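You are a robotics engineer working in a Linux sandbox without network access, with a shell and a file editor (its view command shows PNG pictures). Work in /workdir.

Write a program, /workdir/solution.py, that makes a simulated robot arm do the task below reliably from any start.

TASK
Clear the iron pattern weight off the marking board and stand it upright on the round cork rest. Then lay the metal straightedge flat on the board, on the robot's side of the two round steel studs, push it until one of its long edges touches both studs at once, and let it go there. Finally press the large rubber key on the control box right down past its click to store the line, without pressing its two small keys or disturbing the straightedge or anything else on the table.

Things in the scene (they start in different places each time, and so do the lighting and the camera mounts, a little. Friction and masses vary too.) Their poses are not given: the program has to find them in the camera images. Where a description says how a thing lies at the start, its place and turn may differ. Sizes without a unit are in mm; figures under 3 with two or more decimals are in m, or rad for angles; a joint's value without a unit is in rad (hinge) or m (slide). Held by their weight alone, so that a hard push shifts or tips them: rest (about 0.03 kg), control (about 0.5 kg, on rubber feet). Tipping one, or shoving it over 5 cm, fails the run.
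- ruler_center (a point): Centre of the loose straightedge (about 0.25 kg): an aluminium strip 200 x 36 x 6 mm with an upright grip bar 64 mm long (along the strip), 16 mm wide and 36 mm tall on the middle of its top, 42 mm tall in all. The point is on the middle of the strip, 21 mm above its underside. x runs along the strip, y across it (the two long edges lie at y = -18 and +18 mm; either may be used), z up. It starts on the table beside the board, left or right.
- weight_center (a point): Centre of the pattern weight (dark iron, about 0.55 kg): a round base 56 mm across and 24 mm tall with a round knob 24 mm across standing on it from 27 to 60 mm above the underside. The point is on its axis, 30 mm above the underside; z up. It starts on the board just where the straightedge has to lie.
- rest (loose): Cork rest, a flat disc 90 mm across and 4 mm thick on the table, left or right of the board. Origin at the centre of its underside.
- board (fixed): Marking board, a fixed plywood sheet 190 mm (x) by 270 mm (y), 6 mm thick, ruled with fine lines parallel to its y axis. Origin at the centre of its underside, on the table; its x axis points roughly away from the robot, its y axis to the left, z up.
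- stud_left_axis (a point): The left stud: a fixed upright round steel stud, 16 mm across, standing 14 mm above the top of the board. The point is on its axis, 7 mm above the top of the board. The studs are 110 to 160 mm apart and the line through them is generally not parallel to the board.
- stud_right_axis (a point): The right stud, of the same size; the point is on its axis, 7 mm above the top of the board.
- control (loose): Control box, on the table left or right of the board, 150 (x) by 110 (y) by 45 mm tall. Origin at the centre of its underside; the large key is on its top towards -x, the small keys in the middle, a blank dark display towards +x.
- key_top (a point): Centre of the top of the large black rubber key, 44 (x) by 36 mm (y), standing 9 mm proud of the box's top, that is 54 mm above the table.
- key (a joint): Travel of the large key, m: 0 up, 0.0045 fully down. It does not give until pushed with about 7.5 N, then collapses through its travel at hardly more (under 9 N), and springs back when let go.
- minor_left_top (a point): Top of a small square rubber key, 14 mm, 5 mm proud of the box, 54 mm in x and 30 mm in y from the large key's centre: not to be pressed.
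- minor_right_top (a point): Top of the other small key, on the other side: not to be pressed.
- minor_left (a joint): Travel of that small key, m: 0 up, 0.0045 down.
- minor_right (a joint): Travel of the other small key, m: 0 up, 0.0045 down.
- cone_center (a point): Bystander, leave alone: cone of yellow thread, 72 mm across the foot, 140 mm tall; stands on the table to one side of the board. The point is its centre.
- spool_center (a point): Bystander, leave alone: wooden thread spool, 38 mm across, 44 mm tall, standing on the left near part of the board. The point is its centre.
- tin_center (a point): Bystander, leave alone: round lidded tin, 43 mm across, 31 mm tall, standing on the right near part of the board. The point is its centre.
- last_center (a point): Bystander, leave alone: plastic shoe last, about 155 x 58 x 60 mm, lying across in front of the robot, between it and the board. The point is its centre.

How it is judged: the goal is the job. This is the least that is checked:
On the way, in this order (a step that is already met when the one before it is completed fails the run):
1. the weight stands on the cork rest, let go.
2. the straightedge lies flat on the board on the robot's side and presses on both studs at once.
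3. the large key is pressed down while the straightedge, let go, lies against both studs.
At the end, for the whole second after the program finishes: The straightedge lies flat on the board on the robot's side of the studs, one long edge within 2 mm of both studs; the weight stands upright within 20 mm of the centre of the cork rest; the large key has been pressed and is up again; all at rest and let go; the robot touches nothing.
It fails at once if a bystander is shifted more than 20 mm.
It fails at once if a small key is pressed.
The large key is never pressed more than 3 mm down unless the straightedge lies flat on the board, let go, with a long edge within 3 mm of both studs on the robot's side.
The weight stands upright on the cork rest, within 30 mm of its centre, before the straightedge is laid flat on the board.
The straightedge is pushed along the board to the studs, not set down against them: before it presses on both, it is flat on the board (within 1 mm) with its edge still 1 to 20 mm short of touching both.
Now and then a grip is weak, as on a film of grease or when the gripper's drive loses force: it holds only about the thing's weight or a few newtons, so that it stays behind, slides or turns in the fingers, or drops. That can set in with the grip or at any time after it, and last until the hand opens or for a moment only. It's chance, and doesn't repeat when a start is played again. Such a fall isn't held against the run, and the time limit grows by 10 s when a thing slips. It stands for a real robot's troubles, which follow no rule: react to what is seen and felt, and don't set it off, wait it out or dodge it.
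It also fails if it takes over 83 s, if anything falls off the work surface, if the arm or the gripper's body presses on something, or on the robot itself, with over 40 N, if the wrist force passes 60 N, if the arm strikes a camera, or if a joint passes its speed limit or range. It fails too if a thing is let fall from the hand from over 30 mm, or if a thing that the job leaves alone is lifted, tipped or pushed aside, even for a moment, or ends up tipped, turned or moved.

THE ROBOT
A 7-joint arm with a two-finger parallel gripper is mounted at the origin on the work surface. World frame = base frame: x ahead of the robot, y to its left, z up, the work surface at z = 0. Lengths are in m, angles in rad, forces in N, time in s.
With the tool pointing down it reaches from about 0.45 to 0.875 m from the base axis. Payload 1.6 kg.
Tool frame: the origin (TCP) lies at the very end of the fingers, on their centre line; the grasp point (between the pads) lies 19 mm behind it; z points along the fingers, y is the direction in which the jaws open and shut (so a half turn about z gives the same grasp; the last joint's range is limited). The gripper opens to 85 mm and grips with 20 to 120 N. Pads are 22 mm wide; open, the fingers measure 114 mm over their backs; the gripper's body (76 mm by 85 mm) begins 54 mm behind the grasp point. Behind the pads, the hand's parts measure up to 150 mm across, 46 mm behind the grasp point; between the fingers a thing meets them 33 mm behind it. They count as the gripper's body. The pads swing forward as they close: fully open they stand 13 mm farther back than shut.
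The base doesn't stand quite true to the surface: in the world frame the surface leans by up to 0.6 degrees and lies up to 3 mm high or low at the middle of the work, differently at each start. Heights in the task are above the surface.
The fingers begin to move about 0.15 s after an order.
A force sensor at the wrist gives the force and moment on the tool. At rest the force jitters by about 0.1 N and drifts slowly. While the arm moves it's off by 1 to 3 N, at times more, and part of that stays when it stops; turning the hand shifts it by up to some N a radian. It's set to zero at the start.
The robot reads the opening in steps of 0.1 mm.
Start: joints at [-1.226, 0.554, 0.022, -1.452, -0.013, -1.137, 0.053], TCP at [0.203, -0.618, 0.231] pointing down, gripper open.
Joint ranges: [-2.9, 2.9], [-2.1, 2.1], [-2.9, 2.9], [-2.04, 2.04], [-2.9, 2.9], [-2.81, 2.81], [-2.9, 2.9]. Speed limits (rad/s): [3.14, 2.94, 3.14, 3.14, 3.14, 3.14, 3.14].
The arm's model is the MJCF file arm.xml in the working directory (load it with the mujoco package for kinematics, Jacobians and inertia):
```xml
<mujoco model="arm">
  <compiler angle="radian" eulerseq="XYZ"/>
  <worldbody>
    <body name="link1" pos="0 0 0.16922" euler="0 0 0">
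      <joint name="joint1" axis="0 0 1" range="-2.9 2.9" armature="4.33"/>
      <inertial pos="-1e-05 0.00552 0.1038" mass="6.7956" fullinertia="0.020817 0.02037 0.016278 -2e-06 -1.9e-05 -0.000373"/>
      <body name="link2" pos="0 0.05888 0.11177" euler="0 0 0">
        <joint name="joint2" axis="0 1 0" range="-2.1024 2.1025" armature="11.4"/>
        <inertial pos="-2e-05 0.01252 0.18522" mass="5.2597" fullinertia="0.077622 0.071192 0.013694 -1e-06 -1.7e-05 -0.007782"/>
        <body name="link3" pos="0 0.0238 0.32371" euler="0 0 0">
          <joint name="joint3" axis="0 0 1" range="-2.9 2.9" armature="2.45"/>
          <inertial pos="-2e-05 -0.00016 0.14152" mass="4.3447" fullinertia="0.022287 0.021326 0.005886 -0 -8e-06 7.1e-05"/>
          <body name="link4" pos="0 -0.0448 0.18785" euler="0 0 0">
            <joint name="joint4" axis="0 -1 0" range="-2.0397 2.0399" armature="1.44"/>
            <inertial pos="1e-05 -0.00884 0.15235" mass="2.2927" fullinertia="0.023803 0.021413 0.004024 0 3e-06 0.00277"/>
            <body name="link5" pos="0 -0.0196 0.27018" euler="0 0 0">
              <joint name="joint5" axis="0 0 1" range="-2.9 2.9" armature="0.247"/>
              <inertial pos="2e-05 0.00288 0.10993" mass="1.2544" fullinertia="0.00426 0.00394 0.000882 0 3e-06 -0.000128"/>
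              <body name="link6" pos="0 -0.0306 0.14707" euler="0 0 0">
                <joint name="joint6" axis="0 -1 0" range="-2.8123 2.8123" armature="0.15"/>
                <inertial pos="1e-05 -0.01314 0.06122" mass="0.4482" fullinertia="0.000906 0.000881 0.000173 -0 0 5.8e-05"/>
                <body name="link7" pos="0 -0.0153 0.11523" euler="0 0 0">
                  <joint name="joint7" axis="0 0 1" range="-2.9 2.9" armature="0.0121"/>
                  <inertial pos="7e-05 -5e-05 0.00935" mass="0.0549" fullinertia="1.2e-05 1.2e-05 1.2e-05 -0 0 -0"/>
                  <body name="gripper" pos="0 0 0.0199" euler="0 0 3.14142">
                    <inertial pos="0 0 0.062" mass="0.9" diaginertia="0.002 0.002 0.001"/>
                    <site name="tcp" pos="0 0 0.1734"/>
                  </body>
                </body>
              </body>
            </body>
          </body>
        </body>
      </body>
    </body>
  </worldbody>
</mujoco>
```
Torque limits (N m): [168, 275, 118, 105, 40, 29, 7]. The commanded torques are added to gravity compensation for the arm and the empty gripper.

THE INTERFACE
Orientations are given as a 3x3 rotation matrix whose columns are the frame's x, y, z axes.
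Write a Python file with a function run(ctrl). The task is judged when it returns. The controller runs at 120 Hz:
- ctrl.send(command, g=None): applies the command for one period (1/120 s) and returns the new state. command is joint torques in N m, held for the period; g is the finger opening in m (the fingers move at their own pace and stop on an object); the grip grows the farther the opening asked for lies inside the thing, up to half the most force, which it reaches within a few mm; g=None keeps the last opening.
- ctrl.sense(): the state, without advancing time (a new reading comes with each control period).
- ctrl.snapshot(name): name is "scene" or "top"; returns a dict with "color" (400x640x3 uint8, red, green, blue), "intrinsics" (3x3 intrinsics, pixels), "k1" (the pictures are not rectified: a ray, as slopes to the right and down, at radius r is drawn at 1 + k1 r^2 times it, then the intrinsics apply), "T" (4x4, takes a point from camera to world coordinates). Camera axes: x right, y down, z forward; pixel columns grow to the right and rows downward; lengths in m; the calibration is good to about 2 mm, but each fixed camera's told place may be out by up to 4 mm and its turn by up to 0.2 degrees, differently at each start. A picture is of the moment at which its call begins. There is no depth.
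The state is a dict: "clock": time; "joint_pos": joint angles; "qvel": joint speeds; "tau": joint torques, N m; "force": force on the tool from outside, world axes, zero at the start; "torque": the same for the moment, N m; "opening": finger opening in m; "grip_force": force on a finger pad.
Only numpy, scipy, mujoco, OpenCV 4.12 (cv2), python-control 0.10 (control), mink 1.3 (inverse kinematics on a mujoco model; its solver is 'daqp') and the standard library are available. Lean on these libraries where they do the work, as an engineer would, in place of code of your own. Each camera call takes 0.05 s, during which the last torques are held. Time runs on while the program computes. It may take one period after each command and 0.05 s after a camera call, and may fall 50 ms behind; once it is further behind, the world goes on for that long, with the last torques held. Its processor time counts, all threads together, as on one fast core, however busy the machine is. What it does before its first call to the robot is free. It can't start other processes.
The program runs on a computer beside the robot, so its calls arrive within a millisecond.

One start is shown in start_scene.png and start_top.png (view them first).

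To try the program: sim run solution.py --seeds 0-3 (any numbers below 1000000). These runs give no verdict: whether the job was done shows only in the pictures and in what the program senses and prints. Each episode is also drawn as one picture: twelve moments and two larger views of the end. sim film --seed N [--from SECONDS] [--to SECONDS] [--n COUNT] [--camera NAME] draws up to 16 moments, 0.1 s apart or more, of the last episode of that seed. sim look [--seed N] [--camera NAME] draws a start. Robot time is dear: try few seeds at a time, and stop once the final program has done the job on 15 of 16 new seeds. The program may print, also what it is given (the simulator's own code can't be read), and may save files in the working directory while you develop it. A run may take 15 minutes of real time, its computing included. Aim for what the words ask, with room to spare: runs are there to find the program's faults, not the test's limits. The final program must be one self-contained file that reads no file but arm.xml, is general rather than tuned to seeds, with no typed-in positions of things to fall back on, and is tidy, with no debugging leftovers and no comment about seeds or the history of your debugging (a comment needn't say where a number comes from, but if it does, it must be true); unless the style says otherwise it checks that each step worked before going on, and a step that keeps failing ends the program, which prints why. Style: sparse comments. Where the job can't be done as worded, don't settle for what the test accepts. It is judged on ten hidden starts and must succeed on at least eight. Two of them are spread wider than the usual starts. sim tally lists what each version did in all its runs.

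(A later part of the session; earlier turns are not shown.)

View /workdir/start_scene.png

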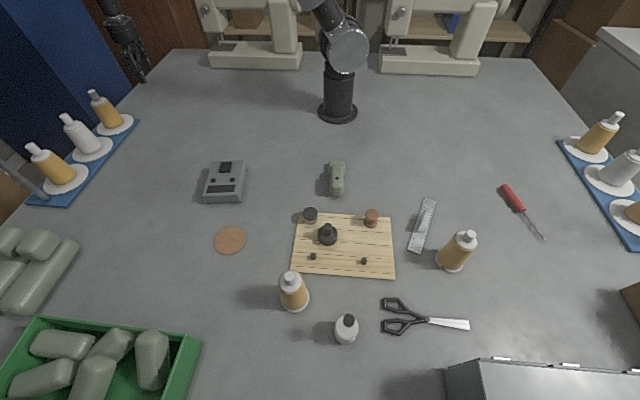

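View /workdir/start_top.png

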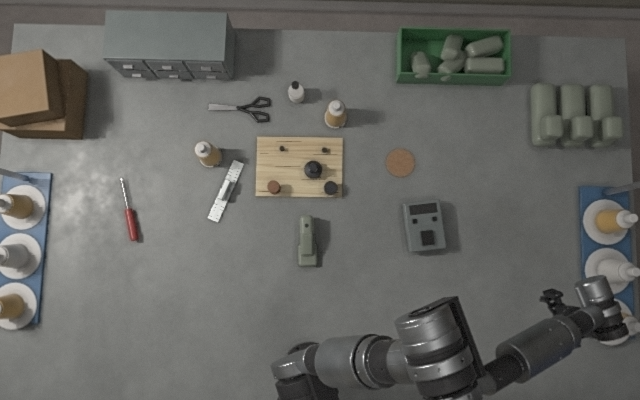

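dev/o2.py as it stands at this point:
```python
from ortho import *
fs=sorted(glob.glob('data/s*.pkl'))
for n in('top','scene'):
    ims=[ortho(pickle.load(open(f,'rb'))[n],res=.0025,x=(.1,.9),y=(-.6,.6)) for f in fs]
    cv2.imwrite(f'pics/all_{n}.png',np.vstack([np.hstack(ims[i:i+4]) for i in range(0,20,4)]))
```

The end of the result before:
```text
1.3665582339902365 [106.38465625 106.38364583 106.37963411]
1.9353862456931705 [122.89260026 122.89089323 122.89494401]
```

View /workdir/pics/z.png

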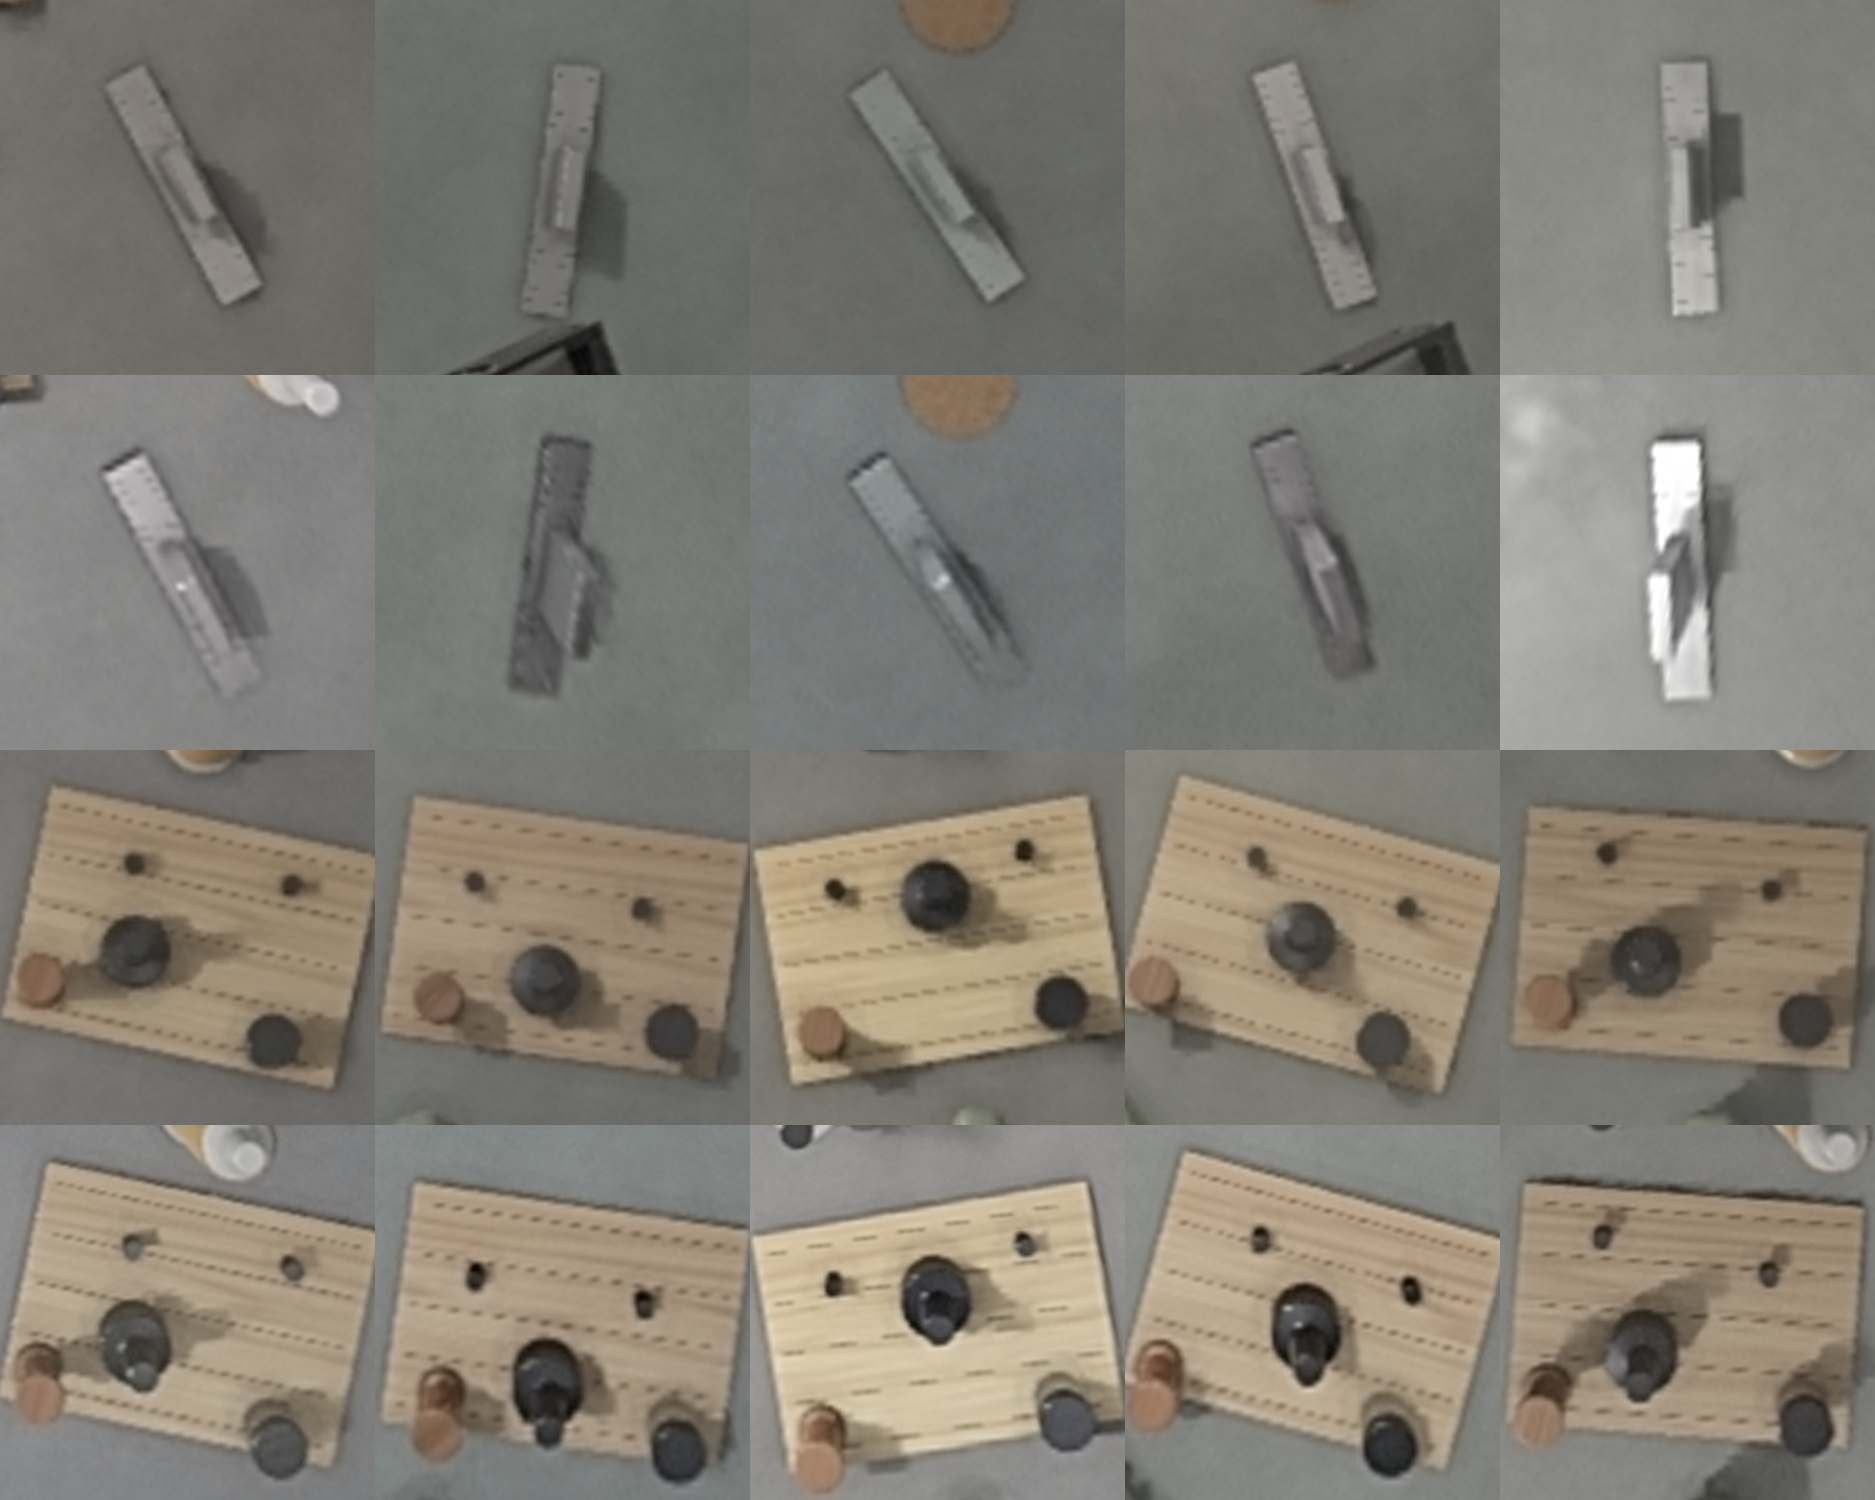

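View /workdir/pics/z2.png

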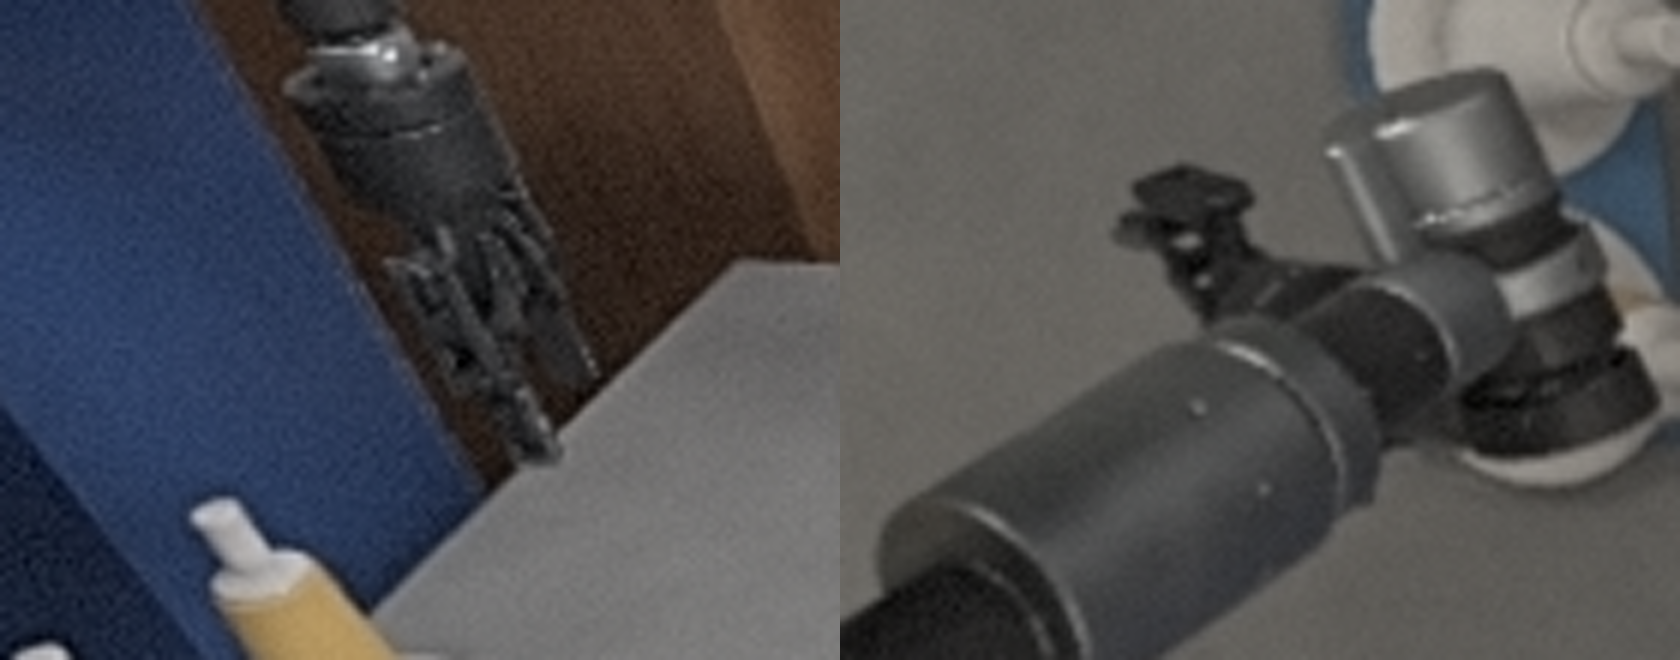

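```bash
cd /workdir; cat > dev/reach.py <<'E'
import mujoco,numpy as np
from scipy.optimize import minimize
m=mujoco.MjModel.from_xml_path('arm.xml');d=mujoco.MjData(m)
def fk(q):
    d.qpos[:]=q;mujoco.mj_kinematics(m,d);return d.site_xpos[0].copy(),d.site_xmat[0].reshape(3,3).copy()
q0=np.array([-1.226, 0.554, 0.022, -1.452, -0.013, -1.137, 0.053]);print(fk(q0))
for h in(.01,.05,.15):
  for q3 in(-1.2,-.9,-.6,-.3,0,.3,.6,.9,1.2):
    def f(x):
        q=np.array([0,x[0],q3,-2.0,x[1],x[2],0]);p,R=fk(q);return (p[2]-h)**2+R[0,2]**2+R[1,2]**2
    r=minimize(f,[.5,0,-.7],tol=1e-12);x=r.x;p,R=fk(np.array([0,x[0],q3,-2.0,x[1],x[2],0]))
    print(h,q3,x.round(2),'r',np.hypot(*p[:2]).round(3),'az',np.arctan2(p[1],p[0]).round(2),'elbow',d.xpos[4].round(2),'wrist',d.xpos[6].round(2))
E
python dev/reach.py
```

```text
(array([ 0.20201389, -0.61737869,  0.23091145]), array([[ 3.10917258e-01, -9.50436755e-01, -6.58335014e-04],
       [-9.50436155e-01, -3.10917827e-01,  1.10487817e-03],
       [-1.25480491e-03,  2.82179709e-04, -9.99999173e-01]]))
0.01 -1.2 [ 1.24  1.4  -1.11] r 0.411 az -0.75 elbow [0.47 0.07 0.49] wrist [ 0.32 -0.28  0.32]
0.01 -0.9 [ 0.97  1.14 -0.79] r 0.422 az -0.64 elbow [0.4  0.05 0.6 ] wrist [ 0.35 -0.25  0.32]
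0.01 -0.6 [ 0.8   0.81 -0.6 ] r 0.443 az -0.48 elbow [0.35 0.05 0.66] wrist [ 0.41 -0.2   0.32]
0.01 -0.3 [ 0.7   0.41 -0.5 ] r 0.473 az -0.28 elbow [0.32 0.04 0.68] wrist [ 0.46 -0.12  0.32]
0.01 0 [ 0.65 -0.   -0.49] r 0.507 az -0.05 elbow [0.31 0.04 0.69] wrist [ 0.51 -0.01  0.32]
0.01 0.3 [ 0.65 -0.36 -0.54] r 0.54 az 0.18 elbow [0.32 0.04 0.68] wrist [0.52 0.11 0.32]
0.01 0.6 [ 0.69 -0.64 -0.65] r 0.568 az 0.4 elbow [0.35 0.05 0.66] wrist [0.51 0.23 0.32]
0.01 0.9 [ 0.78 -0.87 -0.8 ] r 0.59 az 0.6 elbow [0.39 0.05 0.62] wrist [0.47 0.34 0.32]
0.01 1.2 [ 0.95 -1.07 -1.03] r 0.605 az 0.77 elbow [0.44 0.07 0.55] wrist [0.42 0.42 0.32]
0.05 -1.2 [ 1.12  1.27 -1.07] r 0.407 az -0.77 elbow [0.44 0.07 0.54] wrist [ 0.31 -0.29  0.36]
0.05 -0.9 [ 0.87  0.99 -0.8 ] r 0.42 az -0.66 elbow [0.37 0.05 0.64] wrist [ 0.35 -0.26  0.36]
0.05 -0.6 [ 0.71  0.66 -0.64] r 0.442 az -0.49 elbow [0.31 0.05 0.69] wrist [ 0.4  -0.2   0.36]
0.05 -0.3 [ 0.62  0.32 -0.57] r 0.471 az -0.28 elbow [0.28 0.04 0.71] wrist [ 0.46 -0.12  0.36]
0.05 0 [ 0.57 -0.   -0.57] r 0.503 az -0.05 elbow [0.28 0.04 0.71] wrist [ 0.5  -0.01  0.36]
0.05 0.3 [ 0.57 -0.28 -0.61] r 0.533 az 0.17 elbow [0.29 0.04 0.7 ] wrist [0.52 0.11 0.36]
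0.05 0.6 [ 0.61 -0.53 -0.69] r 0.56 az 0.4 elbow [0.31 0.05 0.69] wrist [0.5  0.23 0.36]
0.05 0.9 [ 0.69 -0.75 -0.82] r 0.583 az 0.6 elbow [0.35 0.05 0.65] wrist [0.47 0.33 0.36]
0.05 1.2 [ 0.84 -0.95 -1.02] r 0.599 az 0.77 elbow [0.41 0.07 0.59] wrist [0.41 0.42 0.36]
0.15 -1.2 [ 0.81  0.91 -1.02] r 0.384 az -0.86 elbow [0.34 0.07 0.66] wrist [ 0.27 -0.29  0.46]
0.15 -0.9 [ 0.59  0.62 -0.85] r 0.402 az -0.73 elbow [0.26 0.05 0.73] wrist [ 0.31 -0.26  0.46]
0.15 -0.6 [ 0.47  0.37 -0.78] r 0.425 az -0.53 elbow [0.21 0.05 0.75] wrist [ 0.38 -0.21  0.46]
0.15 -0.3 [ 0.4   0.17 -0.76] r 0.45 az -0.3 elbow [0.19 0.04 0.76] wrist [ 0.44 -0.12  0.46]
0.15 0 [ 0.37 -0.   -0.77] r 0.477 az -0.06 elbow [0.19 0.04 0.76] wrist [ 0.48 -0.01  0.46]
0.15 0.3 [ 0.37 -0.15 -0.79] r 0.503 az 0.18 elbow [0.2  0.04 0.75] wrist [0.49 0.1  0.46]
0.15 0.6 [ 0.39 -0.3  -0.83] r 0.528 az 0.41 elbow [0.22 0.05 0.74] wrist [0.47 0.22 0.46]
0.15 0.9 [ 0.46 -0.46 -0.9 ] r 0.551 az 0.62 elbow [0.26 0.05 0.72] wrist [0.43 0.33 0.46]
0.15 1.2 [ 0.57 -0.64 -1.01] r 0.569 az 0.8 elbow [0.31 0.07 0.69] wrist [0.38 0.41 0.46]
```

```bash
cd /workdir; cat > dev/p1.py <<'E'
"""Clear the weight, lay the straightedge against the studs, press the key.

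Points on the table are complex numbers x + iy; a heading is an angle about z.
"""
from collections import namedtuple

import cv2
import mink
import mujoco
import numpy as np
from scipy import ndimage, optimize
from scipy.interpolate import CubicSpline

DT = 1 / 120
ATTEMPTS = 4

BOARD_SIZE, BOARD_TOP = (0.190, 0.270), 0.006
STUD_RADIUS, STUD_HEIGHT = 0.008, 0.014
REST_RADIUS, REST_TOP = 0.045, 0.004
WEIGHT_RADIUS, WEIGHT_SHOULDER, WEIGHT_HEIGHT, KNOB_WIDTH = 0.028, 0.024, 0.060, 0.024
RULER_SIZE, STRIP_TOP, RULER_HEIGHT, BAR_WIDTH = (0.200, 0.036), 0.006, 0.042, 0.016
TIN_RADIUS, TIN_HEIGHT = 0.0215, 0.031
SPOOL_RADIUS, SPOOL_HEIGHT = 0.019, 0.044
BOX_SIZE, KEY_SIZE, KEY_TOP = (0.150, 0.110), (0.044, 0.036), 0.054
MINOR_SIZE, MINOR_OFFSET = (0.014, 0.014), 0.054 + 0.030j
CONE_HEIGHT, LAST_HEIGHT = 0.140, 0.060

WORK_CENTRE, WORK_HALF = 0.52 + 0j, 0.38 + 0.64j

Pose = namedtuple("Pose", "at heading score")


class Failure(Exception):
    """A step that cannot be done."""


def unit(angle):
    return np.exp(1j * angle)


def local(points, pose):
    return (points - pose.at) * unit(-pose.heading)


def inside(points, pose, size, margin=0.0):
    p = local(points, pose)
    return (abs(p.real) < size[0] / 2 + margin) & (abs(p.imag) < size[1] / 2 + margin)


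# ---------------------------------------------------------------- vision

def circle(radius, count=32):
    """An outline: points, and the outward normals there."""
    normals = unit(np.arange(count) * 2 * np.pi / count)
    return radius * normals, normals


def rectangle(size, spacing, centre=0j):
    points, normals = [], []
    for normal, depth, length in ((1, *size), (-1, *size), (1j, *size[::-1]), (-1j, *size[::-1])):
        count = max(1, round(length / spacing))
        along = ((np.arange(count) + 0.5) / count - 0.5) * length
        points.append(centre + normal * (depth / 2 + 1j * along))
        normals.append(np.full(count, normal, complex))
    return np.concatenate(points), np.concatenate(normals)


def join(*outlines):
    return tuple(np.concatenate(part) for part in zip(*outlines))


def gradient(image):
    return (cv2.Sobel(image, cv2.CV_32F, 0, 1) + 1j * cv2.Sobel(image, cv2.CV_32F, 1, 0)) / 8


def brightness(rgb):
    return np.log(rgb.mean(-1) + 20)


def warmth(rgb):
    return (rgb[..., 0] - rgb[..., 2]) / (rgb.sum(-1) + 30)


def woodiness(rgb):
    return 5 * warmth(rgb) + brightness(rgb)


class Plan:
    """A picture resampled on a horizontal plane; rows run along x and columns along y."""

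    def __init__(self, view, z, centre, half, cell):
        self.cell, self.corner = cell, centre - half
        xs, ys = (np.arange(0, 2 * h, cell) for h in (half.real, half.imag))
        self.points = self.corner + xs[:, None] + 1j * ys
        self.rgb = view.colours(self.points, z)

    def sample(self, field, points, order=1):
        index = (points - self.corner) / self.cell
        return ndimage.map_coordinates(field, [index.real, index.imag], order=order, mode="nearest")

    def edges(self, shade, softness):
        """Edge normals, of length under 1, that point towards falling shade."""
        if shade is None:
            doubled = (gradient(np.log(self.rgb + 20)) ** 2).mean(-1) / self.cell ** 2
            return doubled / (abs(doubled) + softness ** 2)
        g = -gradient(shade(self.rgb)) / self.cell
        return g / (abs(g) + softness)


Shape = namedtuple("Shape", "outline shade softness")


class View:
    """The mean of a few pictures from one camera."""

    def __init__(self, shots, shift=0j):
        self.image = np.mean([s["color"] for s in shots], 0, dtype=np.float32)
        self.K, self.k1, self.T = (shots[0][k] for k in ("intrinsics", "k1", "T"))
        self.shift = shift

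    def colours(self, points, z):
        points = points - self.shift
        rays = (np.stack([points.real, points.imag, np.full(points.shape, z)], -1) - self.T[:3, 3]) @ self.T[:3, :3]
        slopes = rays[..., :2] / rays[..., 2:]
        slopes *= 1 + self.k1 * (slopes ** 2).sum(-1, keepdims=True)
        pixels = (slopes @ self.K[:2, :2].T + self.K[:2, 2]).astype(np.float32)
        return cv2.remap(self.image, pixels, None, cv2.INTER_CUBIC, borderMode=cv2.BORDER_REPLICATE).clip(0, 255)

    def search(self, shape, z, centre, half, cell, headings=(0.0,), allowed=None, count=1):
        """The best separate matches of the shape's outline to the edges at height z, best first."""
        plan = Plan(self, z, centre, half, cell)
        field = plan.edges(shape.shade, shape.softness)
        points, normals = shape.outline
        power = 2 if shape.shade is None else 1
        pad = int(abs(points).max() / cell) + 2
        real, imag = (np.pad(part, pad).astype(np.float32) for part in (field.real, field.imag))
        rows, cols = field.shape
        best = np.full(field.shape, -np.inf, np.float32)
        best_heading = np.zeros(field.shape)
        for heading in headings:
            score = np.zeros(field.shape, np.float32)
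            for p, n in zip(points * unit(heading) / cell, (normals * unit(heading)) ** power / len(points)):
                i, j = pad + round(p.real), pad + round(p.imag)
                cv2.scaleAdd(real[i:i + rows, j:j + cols], n.real, score, score)
                cv2.scaleAdd(imag[i:i + rows, j:j + cols], n.imag, score, score)
            best_heading[score > best] = heading
            best = np.maximum(best, score)
        peaks = best == ndimage.maximum_filter(best, 7)
        if allowed is not None:
            peaks &= allowed(plan.points)
        order = np.argsort(-best[peaks])[:count]
        found = zip(plan.points[peaks][order], best_heading[peaks][order], best[peaks][order])
        return sorted((self.refine(shape, z, Pose(*f), len(headings) > 1) for f in found), key=lambda p: -p.score)

    def refine(self, shape, z, guess, turns):
        points, normals = shape.outline
        reach = abs(points).max()
        plan = Plan(self, z, guess.at, (reach + 0.015) * (1 + 1j), 0.0015)
        field = plan.edges(shape.shade, 2 * shape.softness)
        power = 2 if shape.shade is None else 1

        def pose(x):
            return guess.at + complex(x[0], x[1]), guess.heading + (x[2] / reach if turns else 0)

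        def cost(x):
            at, heading = pose(x)
            seen = plan.sample(field, at + points * unit(heading))
            return -np.mean((seen * np.conj(normals * unit(heading)) ** power).real)

        size = 3 if turns else 2
        simplex = np.vstack([np.zeros(size), 0.002 * np.eye(size)])
        fit = optimize.minimize(cost, simplex[0], method="Nelder-Mead",
                                options={"initial_simplex": simplex, "xatol": 1e-4, "fatol": 1e-3})
        return Pose(*pose(fit.x), -fit.fun)
E
cat > dev/t1.py <<'E'
import sys,pickle,glob,time
from p1 import *
dark=lambda rgb:-brightness(rgb)
BOARD=Shape(rectangle(BOARD_SIZE,.015),woodiness,30)
REST=Shape(circle(REST_RADIUS),warmth,6)
WEIGHT=Shape(circle(WEIGHT_RADIUS),lambda c:-woodiness(c),40)
TIN=Shape(circle(TIN_RADIUS),lambda c:-woodiness(c),40)
STUD=Shape(circle(STUD_RADIUS,16),lambda c:-woodiness(c),60)
red=lambda c:(c[...,0]-c[...,1])/(c.sum(-1)+30)
SPOOL=Shape(circle(SPOOL_RADIUS),red,4)
KEYS=Shape(join(rectangle(KEY_SIZE,.008),rectangle(MINOR_SIZE,.007,MINOR_OFFSET),rectangle(MINOR_SIZE,.007,MINOR_OFFSET.conjugate())),dark,30)
RULER=Shape(rectangle(RULER_SIZE,.008),None,8)
def f(ps): return ' '.join(f'({p.at.real*1e3:.0f},{p.at.imag*1e3:.0f},{np.degrees(p.heading):.0f}|{p.score:.2f})' for p in ps)
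for fn in sorted(glob.glob('data/s*.pkl')):
    d=pickle.load(open(fn,'rb'));top=View(d['top'][:2]);sc=View(d['scene'][:2]);t=time.process_time()
    b=top.search(BOARD,BOARD_TOP,WORK_CENTRE,WORK_HALF,.005,np.radians(np.arange(-50,51,2.5)),count=2)
    B=b[0]
    b2=sc.search(BOARD,BOARD_TOP,B.at,.2+.2j,.003,B.heading+np.radians([-1,0,1]))
    r=top.search(REST,REST_TOP,WORK_CENTRE,WORK_HALF,.003,count=2)
    r2=sc.search(REST,REST_TOP,r[0].at,.08+.08j,.002)
    on=lambda p:inside(p,B,BOARD_SIZE)
    w=top.search(WEIGHT,.028,B.at,.2+.2j,.002,allowed=on,count=2)
    st=top.search(STUD,.016,B.at,.2+.2j,.002,allowed=lambda p:inside(p,B,BOARD_SIZE,-.015)&(abs(p-w[0].at)>.033)&(local(p,B).real>-.03),count=4)
    ti=top.search(TIN,.037,B.at,.2+.2j,.002,allowed=lambda p:on(p)&(abs(p-w[0].at)>.04),count=2)
    sp=top.search(SPOOL,.05,B.at,.2+.2j,.002,allowed=on,count=2)
    t1=time.process_time()
    k=top.search(KEYS,.052,WORK_CENTRE,WORK_HALF,.004,np.radians(np.arange(-90,91,5)),count=3)
    t2=time.process_time()
    ru=top.search(RULER,.005,WORK_CENTRE,WORK_HALF,.003,np.radians(np.arange(-90,90,3)),count=6)
    t3=time.process_time()
    L=lambda ps:[Pose(local(p.at,B),0,p.score) for p in ps]
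    print(fn,f'{t1-t:.2f} {t2-t1:.2f} {t3-t2:.2f}','board',f(b),'d',np.round((b2[0].at-B.at)*1e3,1),round(b2[0].score,2),np.round((r2[0].at-r[0].at)*1e3,1),'rest',f(r))
    print('   w',f(L(w)),'st',f(L(st)),'tin',f(L(ti)),'sp',f(L(sp)))
    print('   key',f(k),round(abs(k[0].at),3),'ruler',f(ru[:3]),round(abs(ru[0].at),3))
E
OMP_NUM_THREADS=1 python dev/t1.py
```

```text
data/s000.pkl 0.12 0.04 0.14 board (512,-2,-17|0.59) (526,47,-17|0.30) d (-10.7-2.8j) 0.51 (-7.9-1.8j) rest (532,-270,0|0.42) (814,-113,0|0.20)
   w (-11,-17,0|0.55) (-6,-33,0|0.29) st (53,-66,0|0.43) (54,76,0|0.42) (-4,-62,0|0.10) (2,-72,0|0.08) tin (-69,-98,0|0.56) (-45,36,0|0.20) sp (-66,78,0|0.50) (-83,-121,0|0.18)
   key (303,345,7|0.66) (773,242,89|0.31) (386,376,-85|0.31) 0.459 ruler (355,-311,-8|0.91) (524,498,6|0.62) (496,495,5|0.54) 0.472
data/s001.pkl 0.11 0.04 0.14 board (513,49,15|0.63) (504,84,15|0.34) d (7.3-7.6j) 0.56 (14.5-8.5j) rest (523,288,0|0.40) (610,-303,0|0.20)
   w (-21,-40,0|0.56) (-57,-40,0|0.20) st (38,64,0|0.42) (41,-66,0|0.41) (-6,-107,0|0.06) (3,105,0|0.06) tin (-72,-102,0|0.54) (-71,92,0|0.17) sp (-72,90,0|0.51) (-87,-70,0|0.11)
   key (304,338,21|0.66) (381,389,-75|0.32) (778,206,32|0.23) 0.455 ruler (408,-304,15|0.75) (595,37,-74|0.65) (578,102,-75|0.58) 0.508
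data/s002.pkl 0.11 0.04 0.14 board (585,-22,-14|0.62) (595,19,-14|0.32) d (-5.3+3j) 0.57 (-5.2+2j) rest (631,284,0|0.39) (656,-284,0|0.20)
   w (-10,26,0|0.61) (-7,8,0|0.27) st (31,-72,0|0.45) (47,71,0|0.44) (2,-49,0|0.10) (-15,-19,0|0.06) tin (-69,-106,0|0.59) (-67,46,0|0.19) sp (-71,96,0|0.45) (69,-121,0|0.13)
   key (384,-299,-18|0.66) (775,152,40|0.31) (491,-107,-21|0.27) 0.487 ruler (448,443,29|0.93) (650,-73,76|0.66) (667,-7,76|0.64) 0.63
data/s003.pkl 0.11 0.04 0.14 board (654,-137,3|0.54) (652,-92,3|0.29) d (0.4+4.3j) 0.5 (1+4j) rest (683,177,0|0.43) (845,-58,0|0.20)
   w (-41,-28,0|0.58) (-61,-96,0|0.30) st (34,-61,0|0.42) (32,64,0|0.40) (-26,-71,0|0.07) (42,22,0|0.04) tin (-66,-101,0|0.50) (-73,59,0|0.15) sp (-71,110,0|0.30) (-86,-17,0|0.15)
   key (458,-420,10|0.64) (837,215,71|0.33) (789,217,35|0.30) 0.621 ruler (505,216,6|0.57) (732,-167,-87|0.51) (579,-122,87|0.50) 0.549
data/s004.pkl 0.11 0.04 0.14 board (589,-46,-14|0.59) (604,12,-15|0.30) d (-0.5+2.1j) 0.53 (3.7+2.5j) rest (588,-316,0|0.42) (831,-134,0|0.20)
   w (-33,-13,0|0.57) (-30,-32,0|0.24) st (48,63,0|0.43) (35,-59,0|0.42) (51,44,0|0.11) (-6,-85,0|0.06) tin (-72,-90,0|0.56) (33,53,0|0.17) sp (-66,86,0|0.33) (-85,-120,0|0.18)
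   key (361,-332,-12|0.66) (838,172,66|0.34) (496,-114,-38|0.25) 0.49 ruler (337,272,-1|0.82) (654,-98,75|0.65) (543,524,-13|0.64) 0.433
data/s005.pkl 0.11 0.04 0.13 board (645,-63,-7|0.55) (649,-30,-8|0.33) d (3-0.2j) 0.57 (5.9+0.6j) rest (642,186,0|0.40) (817,-155,0|0.19)
   w (-15,11,0|0.56) (-62,-118,0|0.23) st (32,64,0|0.43) (31,-77,0|0.41) (34,-42,0|0.06) (58,93,0|0.05) tin (-67,-110,0|0.52) (-66,104,0|0.20) sp (-68,104,0|0.43) (-86,116,0|0.16)
   key (439,213,-22|0.63) (634,-49,75|0.33) (511,161,71|0.29) 0.488 ruler (449,-324,25|0.88) (472,-314,25|0.64) (414,-341,25|0.62) 0.554
data/s006.pkl 0.11 0.04 0.14 board (632,19,-4|0.53) (634,53,-4|0.28) d (2.4+3.6j) 0.53 (3.4+4.8j) rest (656,-248,0|0.37) (822,-80,0|0.19)
   w (-25,32,0|0.49) (-56,-92,0|0.24) st (60,69,0|0.40) (40,-63,0|0.39) (-15,-11,0|0.08) (35,-14,0|0.08) tin (-63,-97,0|0.52) (33,-76,0|0.14) sp (-68,99,0|0.27) (-61,110,0|0.21)
   key (407,-263,-2|0.59) (493,-288,90|0.34) (855,213,90|0.28) 0.485 ruler (345,305,3|0.81) (705,-26,86|0.64) (710,48,86|0.60) 0.461
data/s007.pkl 0.11 0.04 0.14 board (590,-24,-9|0.57) (603,53,-10|0.27) d (-1.9+2.4j) 0.56 (-1.1+3.4j) rest (603,200,0|0.41) (854,-75,0|0.20)
   w (-6,22,0|0.58) (-60,-84,0|0.30) st (54,-60,0|0.44) (39,74,0|0.42) (13,-42,0|0.07) (-18,-17,0|0.06) tin (-67,-77,0|0.57) (-69,93,0|0.17) sp (-71,91,0|0.34) (-87,-110,0|0.22)
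   key (374,-360,1|0.64) (591,-2,76|0.31) (460,-337,-92|0.29) 0.519 ruler (334,404,1|0.93) (278,403,1|0.57) (436,547,-8|0.56) 0.524
data/s008.pkl 0.10 0.04 0.13 board (591,-56,10|0.57) (580,6,10|0.30) d (4.3+1.5j) 0.56 (5.7+1.6j) rest (616,163,0|0.40) (636,-281,0|0.20)
   w (-1,20,0|0.58) (-62,-82,0|0.26) st (41,-76,0|0.43) (55,63,0|0.43) (-6,-58,0|0.08) (4,-58,0|0.08) tin (-67,-88,0|0.58) (-64,37,0|0.21) sp (-66,89,0|0.37) (72,-114,0|0.17)
   key (383,203,-2|0.64) (470,221,-94|0.33) (468,178,89|0.31) 0.434 ruler (380,-380,-22|0.93) (416,-395,-21|0.65) (519,569,16|0.59) 0.537
data/s009.pkl 0.11 0.04 0.13 board (623,-6,9|0.60) (612,57,9|0.31) d (-5.8+1.4j) 0.57 (-1.5+0j) rest (633,294,0|0.38) (641,-312,0|0.18)
   w (30,-1,0|0.58) (-77,-91,0|0.25) st (51,76,0|0.42) (56,-77,0|0.41) (-7,-61,0|0.13) (-6,-24,0|0.10) tin (-70,-85,0|0.58) (-65,102,0|0.19) sp (-66,102,0|0.43) (-88,-116,0|0.16)
   key (417,375,-19|0.63) (565,-99,-80|0.31) (813,189,91|0.29) 0.561 ruler (403,-275,28|0.88) (443,-253,28|0.57) (693,39,-81|0.56) 0.488
data/s010.pkl 0.10 0.04 0.13 board (630,-103,-12|0.57) (645,-32,-12|0.28) d (2.1+3.3j) 0.56 (2.4+3.9j) rest (630,219,0|0.38) (813,-121,0|0.20)
   w (-25,41,0|0.51) (-65,-86,0|0.27) st (45,57,0|0.40) (55,-68,0|0.40) (-3,-16,0|0.09) (-0,-28,0|0.08) tin (-71,-79,0|0.54) (38,-72,0|0.14) sp (-68,107,0|0.34) (-85,-117,0|0.15)
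   key (393,-392,8|0.62) (793,187,92|0.29) (619,-61,34|0.28) 0.556 ruler (369,339,-13|0.77) (349,344,-13|0.62) (392,334,-13|0.58) 0.501
data/s011.pkl 0.10 0.04 0.13 board (572,-90,-16|0.54) (584,-46,-16|0.26) d (5+0.4j) 0.5 (7.4-0.9j) rest (604,176,0|0.43) (545,6,0|0.19)
   w (-34,14,0|0.53) (-30,-4,0|0.27) st (34,75,0|0.41) (34,-57,0|0.40) (34,59,0|0.14) (-7,-23,0|0.07) tin (-64,-92,0|0.53) (42,67,0|0.17) sp (-74,101,0|0.47) (-86,-117,0|0.20)
   key (368,-381,-17|0.63) (777,217,27|0.31) (823,209,73|0.30) 0.53 ruler (375,372,6|0.85) (399,374,6|0.65) (336,367,6|0.58) 0.528
data/s012.pkl 0.11 0.04 0.14 board (637,75,-11|0.59) (646,122,-11|0.35) d (1-2.8j) 0.57 (6.3-1.6j) rest (657,-241,0|0.41) (843,-79,0|0.17)
   w (-23,28,0|0.56) (-43,6,0|0.23) st (33,-58,0|0.43) (39,60,0|0.41) (-8,-56,0|0.06) (-7,-102,0|0.06) tin (-71,-105,0|0.55) (-71,90,0|0.20) sp (-73,89,0|0.50) (72,-121,0|0.15)
   key (451,381,-13|0.68) (621,98,-6|0.35) (534,340,82|0.34) 0.591 ruler (385,-194,30|0.84) (356,-210,30|0.61) (719,93,78|0.54) 0.431
data/s013.pkl 0.11 0.04 0.14 board (537,-6,-8|0.54) (546,53,-8|0.27) d (-5-0.8j) 0.47 (-2+2.9j) rest (548,-341,0|0.39) (578,-112,0|0.16)
   w (-38,10,0|0.52) (-59,-97,0|0.23) st (32,77,0|0.41) (30,-57,0|0.39) (-7,-96,0|0.06) (-6,-73,0|0.05) tin (-65,-94,0|0.53) (-64,88,0|0.17) sp (-66,88,0|0.37) (-81,-118,0|0.15)
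   key (330,292,-18|0.64) (817,230,95|0.31) (768,225,47|0.29) 0.44 ruler (397,-323,34|0.88) (608,-53,83|0.63) (617,16,82|0.58) 0.511
data/s014.pkl 0.11 0.04 0.14 board (629,-20,13|0.55) (622,11,13|0.31) d (1.5-0.4j) 0.5 (4.4-1.3j) rest (645,292,0|0.40) (834,-53,0|0.17)
   w (-18,-18,0|0.57) (-32,-33,0|0.26) st (51,-67,0|0.43) (49,67,0|0.42) (3,48,0|0.05) (3,97,0|0.05) tin (-64,-101,0|0.56) (-71,93,0|0.15) sp (-73,93,0|0.42) (60,-116,0|0.13)
   key (395,-290,-21|0.64) (816,240,94|0.35) (585,-132,8|0.31) 0.49 ruler (362,273,-32|0.77) (711,-36,-77|0.62) (823,320,-84|0.54) 0.454
data/s015.pkl 0.10 0.04 0.13 board (534,-23,-16|0.53) (554,47,-16|0.26) d (4.1-2.6j) 0.53 (10.4+2.9j) rest (545,-348,0|0.36) (667,248,0|0.14)
   w (-7,6,0|0.49) (-66,-86,0|0.25) st (40,-68,0|0.39) (46,57,0|0.37) (2,68,0|0.06) (2,79,0|0.05) tin (-68,-78,0|0.52) (-82,-96,0|0.14) sp (-75,105,0|0.39) (-84,115,0|0.18)
   key (315,283,14|0.60) (816,232,91|0.31) (397,324,-82|0.29) 0.423 ruler (358,-331,19|0.78) (321,-344,19|0.68) (598,-76,75|0.64) 0.487
data/s016.pkl 0.11 0.04 0.14 board (602,53,-5|0.55) (605,86,-6|0.30) d (3.5+7.8j) 0.51 (5.4+10j) rest (613,-207,0|0.40) (645,-47,0|0.18)
   w (-8,-43,0|0.56) (-64,-95,0|0.22) st (55,-78,0|0.42) (48,55,0|0.41) (-6,22,0|0.07) (-7,-114,0|0.06) tin (-70,-102,0|0.56) (52,-92,0|0.16) sp (-67,108,0|0.46) (-58,116,0|0.26)
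   key (391,372,3|0.68) (592,3,-3|0.34) (480,396,-93|0.32) 0.54 ruler (336,-412,-8|0.78) (795,335,-88|0.62) (314,-409,-8|0.61) 0.532
data/s017.pkl 0.11 0.04 0.13 board (536,-40,-5|0.52) (539,-3,-5|0.28) d (7.8-5.4j) 0.53 (7.2-4.7j) rest (563,277,0|0.39) (838,-60,0|0.20)
   w (-15,-22,0|0.53) (-66,-100,0|0.21) st (37,62,0|0.41) (49,-62,0|0.39) (2,-91,0|0.07) (4,-83,0|0.07) tin (-72,-106,0|0.52) (-50,36,0|0.21) sp (-66,74,0|0.33) (71,-117,0|0.14)
   key (311,-355,17|0.61) (527,-67,-65|0.29) (760,228,36|0.29) 0.472 ruler (447,372,22|0.89) (615,-12,85|0.62) (611,-59,86|0.58) 0.581
data/s018.pkl 0.11 0.04 0.13 board (580,31,-14|0.62) (571,-4,-14|0.32) d (1.2-0.5j) 0.57 (6.4+2.4j) rest (600,-269,0|0.39) (815,-118,0|0.20)
   w (18,-6,0|0.58) (-60,-94,0|0.27) st (59,68,0|0.42) (46,-68,0|0.41) (53,50,0|0.17) (43,-87,0|0.14) tin (-67,-90,0|0.60) (42,63,0|0.16) sp (-66,72,0|0.38) (-77,-121,0|0.18)
   key (382,296,2|0.66) (489,-40,-36|0.30) (470,321,-91|0.30) 0.483 ruler (507,-399,-26|0.81) (647,-20,75|0.59) (663,43,75|0.56) 0.646
data/s019.pkl 0.11 0.04 0.13 board (563,-45,-15|0.62) (580,18,-15|0.29) d (-4.3-2.4j) 0.59 (0.1-3.1j) rest (591,-360,0|0.39) (629,314,0|0.17)
   w (12,1,0|0.55) (-63,-87,0|0.30) st (46,-71,0|0.44) (40,71,0|0.43) (25,-58,0|0.10) (3,-46,0|0.06) tin (-66,-78,0|0.55) (-59,58,0|0.20) sp (-67,94,0|0.40) (-86,-118,0|0.19)
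   key (364,223,8|0.56) (448,255,-85|0.28) (477,-100,-66|0.27) 0.427 ruler (456,-286,3|0.86) (498,-284,3|0.60) (628,-96,75|0.53) 0.538
```

```bash
cd /workdir; cat > dev/p2.py <<'E'


# ---------------------------------------------------------------- arm

def wrap(angle, period=2 * np.pi):
    return (angle + period / 2) % period - period / 2


def elbow_swing(at):
    """Joint 3 for a tool position: swinging the elbow out lets the tool come nearer the base."""
    return np.clip(5 * (abs(at) - 0.66), -1.4, 0.0)


def easy_yaw(at):
    """The direction of the jaws that keeps the last joint near mid-range."""
    return np.angle(at) - np.pi / 2


class Arm:
    """Keeps the tool pointing down. A place is (at, z, yaw), yaw being the direction of the jaws."""

    BANDWIDTH = np.array([26, 26, 26, 28, 32, 34, 45.0])
    JOINT_SPEED = 1.7

    def __init__(self, ctrl):
        self.model = mujoco.MjModel.from_xml_path("arm.xml")
        self.model.opt.gravity[:] = 0
        self.model.jnt_range[:] += [0.04, -0.04]
        self.data = mujoco.MjData(self.model)
        self.config = mink.Configuration(self.model)
        self.tool_task = mink.FrameTask("tcp", "site", position_cost=10.0, orientation_cost=1.0)
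        self.elbow_task = mink.PostureTask(self.model, cost=[0, 0, 0.02, 0, 0, 0, 0])
        self.limits = [mink.ConfigurationLimit(self.model)]
        self.ctrl = ctrl
        self.state = ctrl.sense()
        self.q = self.state["joint_pos"].copy()
        self.integral = np.zeros(7)
        self.forces = [self.state["force"]]
        self.zero = np.zeros(3)
        self.jaws = None
        self.settle_here()

    def place(self, q):
        self.data.qpos[:] = q
        mujoco.mj_kinematics(self.model, self.data)
        (x, y, z), axes = self.data.site_xpos[0], self.data.site_xmat[0].reshape(3, 3)
        at = complex(x, y)
        return at, z, easy_yaw(at) + wrap(np.arctan2(axes[1, 1], axes[0, 1]) - easy_yaw(at))

    def settle_here(self):
        self.at, self.z, self.yaw = self.place(self.q)

    @property
    def height(self):
        return self.place(self.state["joint_pos"])[1]

    @property
    def force(self):
        return np.mean(self.forces[-3:], 0) - self.zero

    def tare(self):
        self.zero = np.mean(self.forces[-8:], 0)

    def step(self, qd=np.zeros(7), qdd=np.zeros(7)):
        error = self.q - self.state["joint_pos"]
        w = self.BANDWIDTH
        self.integral = np.clip(self.integral + 6 * error * DT, -0.01, 0.01)
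        self.data.qpos[:], self.data.qvel[:] = self.state["joint_pos"], qd
        mujoco.mj_forward(self.model, self.data)
        inertia = np.zeros((7, 7))
        mujoco.mj_fullM(self.model, inertia, self.data.qM)
        push = inertia @ (w * (w * (error + self.integral) + 1.6 * (qd - self.state["qvel"])) + qdd)
        self.state = self.ctrl.send(push + self.data.qfrc_bias, self.jaws)
        self.forces = self.forces[-15:] + [self.state["force"]]

    def wait(self, seconds):
        for _ in range(round(seconds / DT)):
            self.step()

    def solve(self, q, at, z, yaw):
        c, s = np.cos(yaw), np.sin(yaw)
        axes = mink.SO3.from_matrix(np.array([[-s, c, 0], [c, s, 0], [0, 0, -1.0]]))
        self.tool_task.set_target(mink.SE3.from_rotation_and_translation(axes, np.array([at.real, at.imag, z])))
        self.elbow_task.set_target(np.full(7, elbow_swing(at)))
        self.config.update(q)
        for _ in range(3):
            velocity = mink.solve_ik(self.config, [self.tool_task, self.elbow_task], 1.0, "daqp", 1e-6, limits=self.limits)
            self.config.integrate_inplace(velocity, 1.0)
        return self.config.q

    def follow(self, places, speed, ramp=0.35, until=None):
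        """Go through evenly spaced places. Stops early, and returns True, once until() holds."""
        knots = [self.q]
        for place in places:
            knots.append(self.solve(knots[-1], *place))
            if len(knots) % 6 == 0:
                self.step()
        path = CubicSpline(np.linspace(0, 1, len(knots)), knots)
        track = np.array([(self.at, self.z)] + [p[:2] for p in places])
        longest = np.linalg.norm(np.diff(track, axis=0), axis=1).max()
        cruise = len(places) * max(longest / speed, abs(np.diff(knots, axis=0)).max() / self.JOINT_SPEED)
        window = np.hanning(round(ramp / DT) + 2)
        rates = np.convolve(np.ones(max(round(cruise / DT), 1)), window)
        rates /= rates.sum() * DT
        braking = DT / max(0.02, speed / 2.5)
        s, scale, stopped, previous = 0.0, 1.0, False, np.zeros(7)
        for rate in rates:
            stopped = stopped or bool(until and until())
            scale -= braking * stopped
            if scale <= 0:
                break
            qd = path(s, 1) * rate * scale
            self.q = path(s)
            self.step(qd, (qd - previous) / DT)
            s, previous = s + rate * scale * DT, qd
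        self.q = path(s)
        self.settle_here()
        return stopped

    def line(self, at=None, z=None, speed=0.3, ramp=0.3, until=None):
        at, z = self.at if at is None else at, self.z if z is None else z
        count = 3 + int(np.hypot(abs(at - self.at), z - self.z) / 0.025)
        steps = np.linspace([self.at, self.z], [at, z], count + 1)[1:]
        return self.follow([(a, h.real, self.yaw) for a, h in steps], speed, ramp, until)

    def swing(self, at, z, yaw):
        """Go round the base to a place."""
        steps = np.linspace([abs(self.at), np.angle(self.at), self.z, self.yaw], [abs(at), np.angle(at), z, yaw], 25)[1:]
        self.follow([(r * unit(a), h, y) for r, a, h, y in steps], 0.7, 0.5)
E
cat dev/p1.py dev/p2.py > dev/armtest.py; cat >> dev/armtest.py <<'E'
import pickle
def run(ctrl):
    log=[]
    class A(Arm):
        def step(s,*a):
            q=s.q.copy(); st=s.state; super().step(*a); log.append((q,st,s.state))
    a=A(ctrl); marks=[]
    def m(n): marks.append((n,len(log))); print(n,a.state['clock'],a.q.round(2))
    try:
        a.wait(.2);m('start')
        a.swing(.43*unit(-.6),.22,easy_yaw(unit(-.6)));m('sw')
        a.wait(.4);m('w')
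        a.line(z=.17,speed=.02,ramp=.1);m('slow')
        a.line(z=.25);m('up')
        a.swing(.6+0j,.22,0.);m('sw2')
        a.jaws=0.;a.wait(1.2);m('close')
        a.jaws=0.04;a.wait(.8);m('open')
        a.line(at=.62+0j,speed=.012,ramp=.1);m('slowx')
        a.wait(.3);q0=ctrl.sense()['joint_pos']
        for i in range(20): ctrl.snapshot('top')
        print('drift',ctrl.sense()['joint_pos']-q0)
    finally:
        pickle.dump((log,marks),open('/workdir/data/arm.pkl','wb'))
E
sim run dev/armtest.py --seeds 0; python -c "import matplotlib; print('mpl')"; python -c "import mujoco; print(mujoco.__version__)"
```

```text
seed 0: stopped at 0.00 s: the program stopped with an error, or used up its computing time (0.0 s)
  peaks (forces smoothed over 0.04 s; joint_speed as a share of its limit): {'wrist_N': 0.0, 'joint_speed': 0.0}
  printed:
    Traceback (most recent call last):
      File "/workdir/dev/armtest.py", line 313, in run
        a.wait(.2);m('start')
        ~~~~~~^^^^
      File "/workdir/dev/armtest.py", line 252, in wait
        self.step()
        ~~~~~~~~~^^
      File "/workdir/dev/armtest.py", line 309, in step
        q=s.q.copy(); st=s.state; super().step(*a); log.append((q,st,s.state))
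                                  ~~~~~~~~~~~~^^^^
      File "/workdir/dev/armtest.py", line 245, in step
        mujoco.mj_fullM(self.model, inertia, self.data.qM)
        ~~~~~~~~~~~~~~~^^^^^^^^^^^^^^^^^^^^^^^^^^^^^^^^^^^
    TypeError: mj_fullM(): incompatible function arguments. The following argument types are supported:
        1. (m: mujoco._structs.MjModel, d: mujoco._structs.MjData, dst: typing.Annotated[numpy.typing.NDArray[numpy.float64], "[m, n]", "flags.writeable", "flags.c_contiguous"]) -> None
    
    Invoked with: <mujoco._structs.MjModel object at 0x7f864e3f25f0>, array([[0., 0., 0., 0., 0., 0., 0.],
           [0., 0., 0., 0., 0., 0., 0.],
           [0., 0., 0., 0., 0., 0., 0.],
           [0., 0., 0., 0., 0., 0., 0.],
           [0., 0., 0., 0., 0., 0., 0.],
           [0., 0., 0., 0., 0., 0., 0.],
           [0., 0., 0., 0., 0., 0., 0.]]), array([ 6.23279023e+00,  1.45195621e+01, -2.43663411e-01,  3.08840758e+00,
            1.59419344e-01,  9.14915123e-01,  2.05856587e+00,  6.49738460e-03,
           -6.14673990e-01, -1.31020890e-03,  2.84241568e-01, -3.02816196e-02,
            9.89388351e-02,  3.25044650e-02,  1.22824309e-01,  1.90399075e-01,
           -4.08716314e-03,  7.74362624e-02,  2.08701443e-02,  1.44541037e-02,
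            7.24147375e-03,  1.31120004e-02, -3.16227587e-07,  4.26252332e-04,
            1.10792631e-05, -8.59694336e-04, -2.83883304e-07, -1.00950151e-03])
1 run
mpl
3.10.0
```

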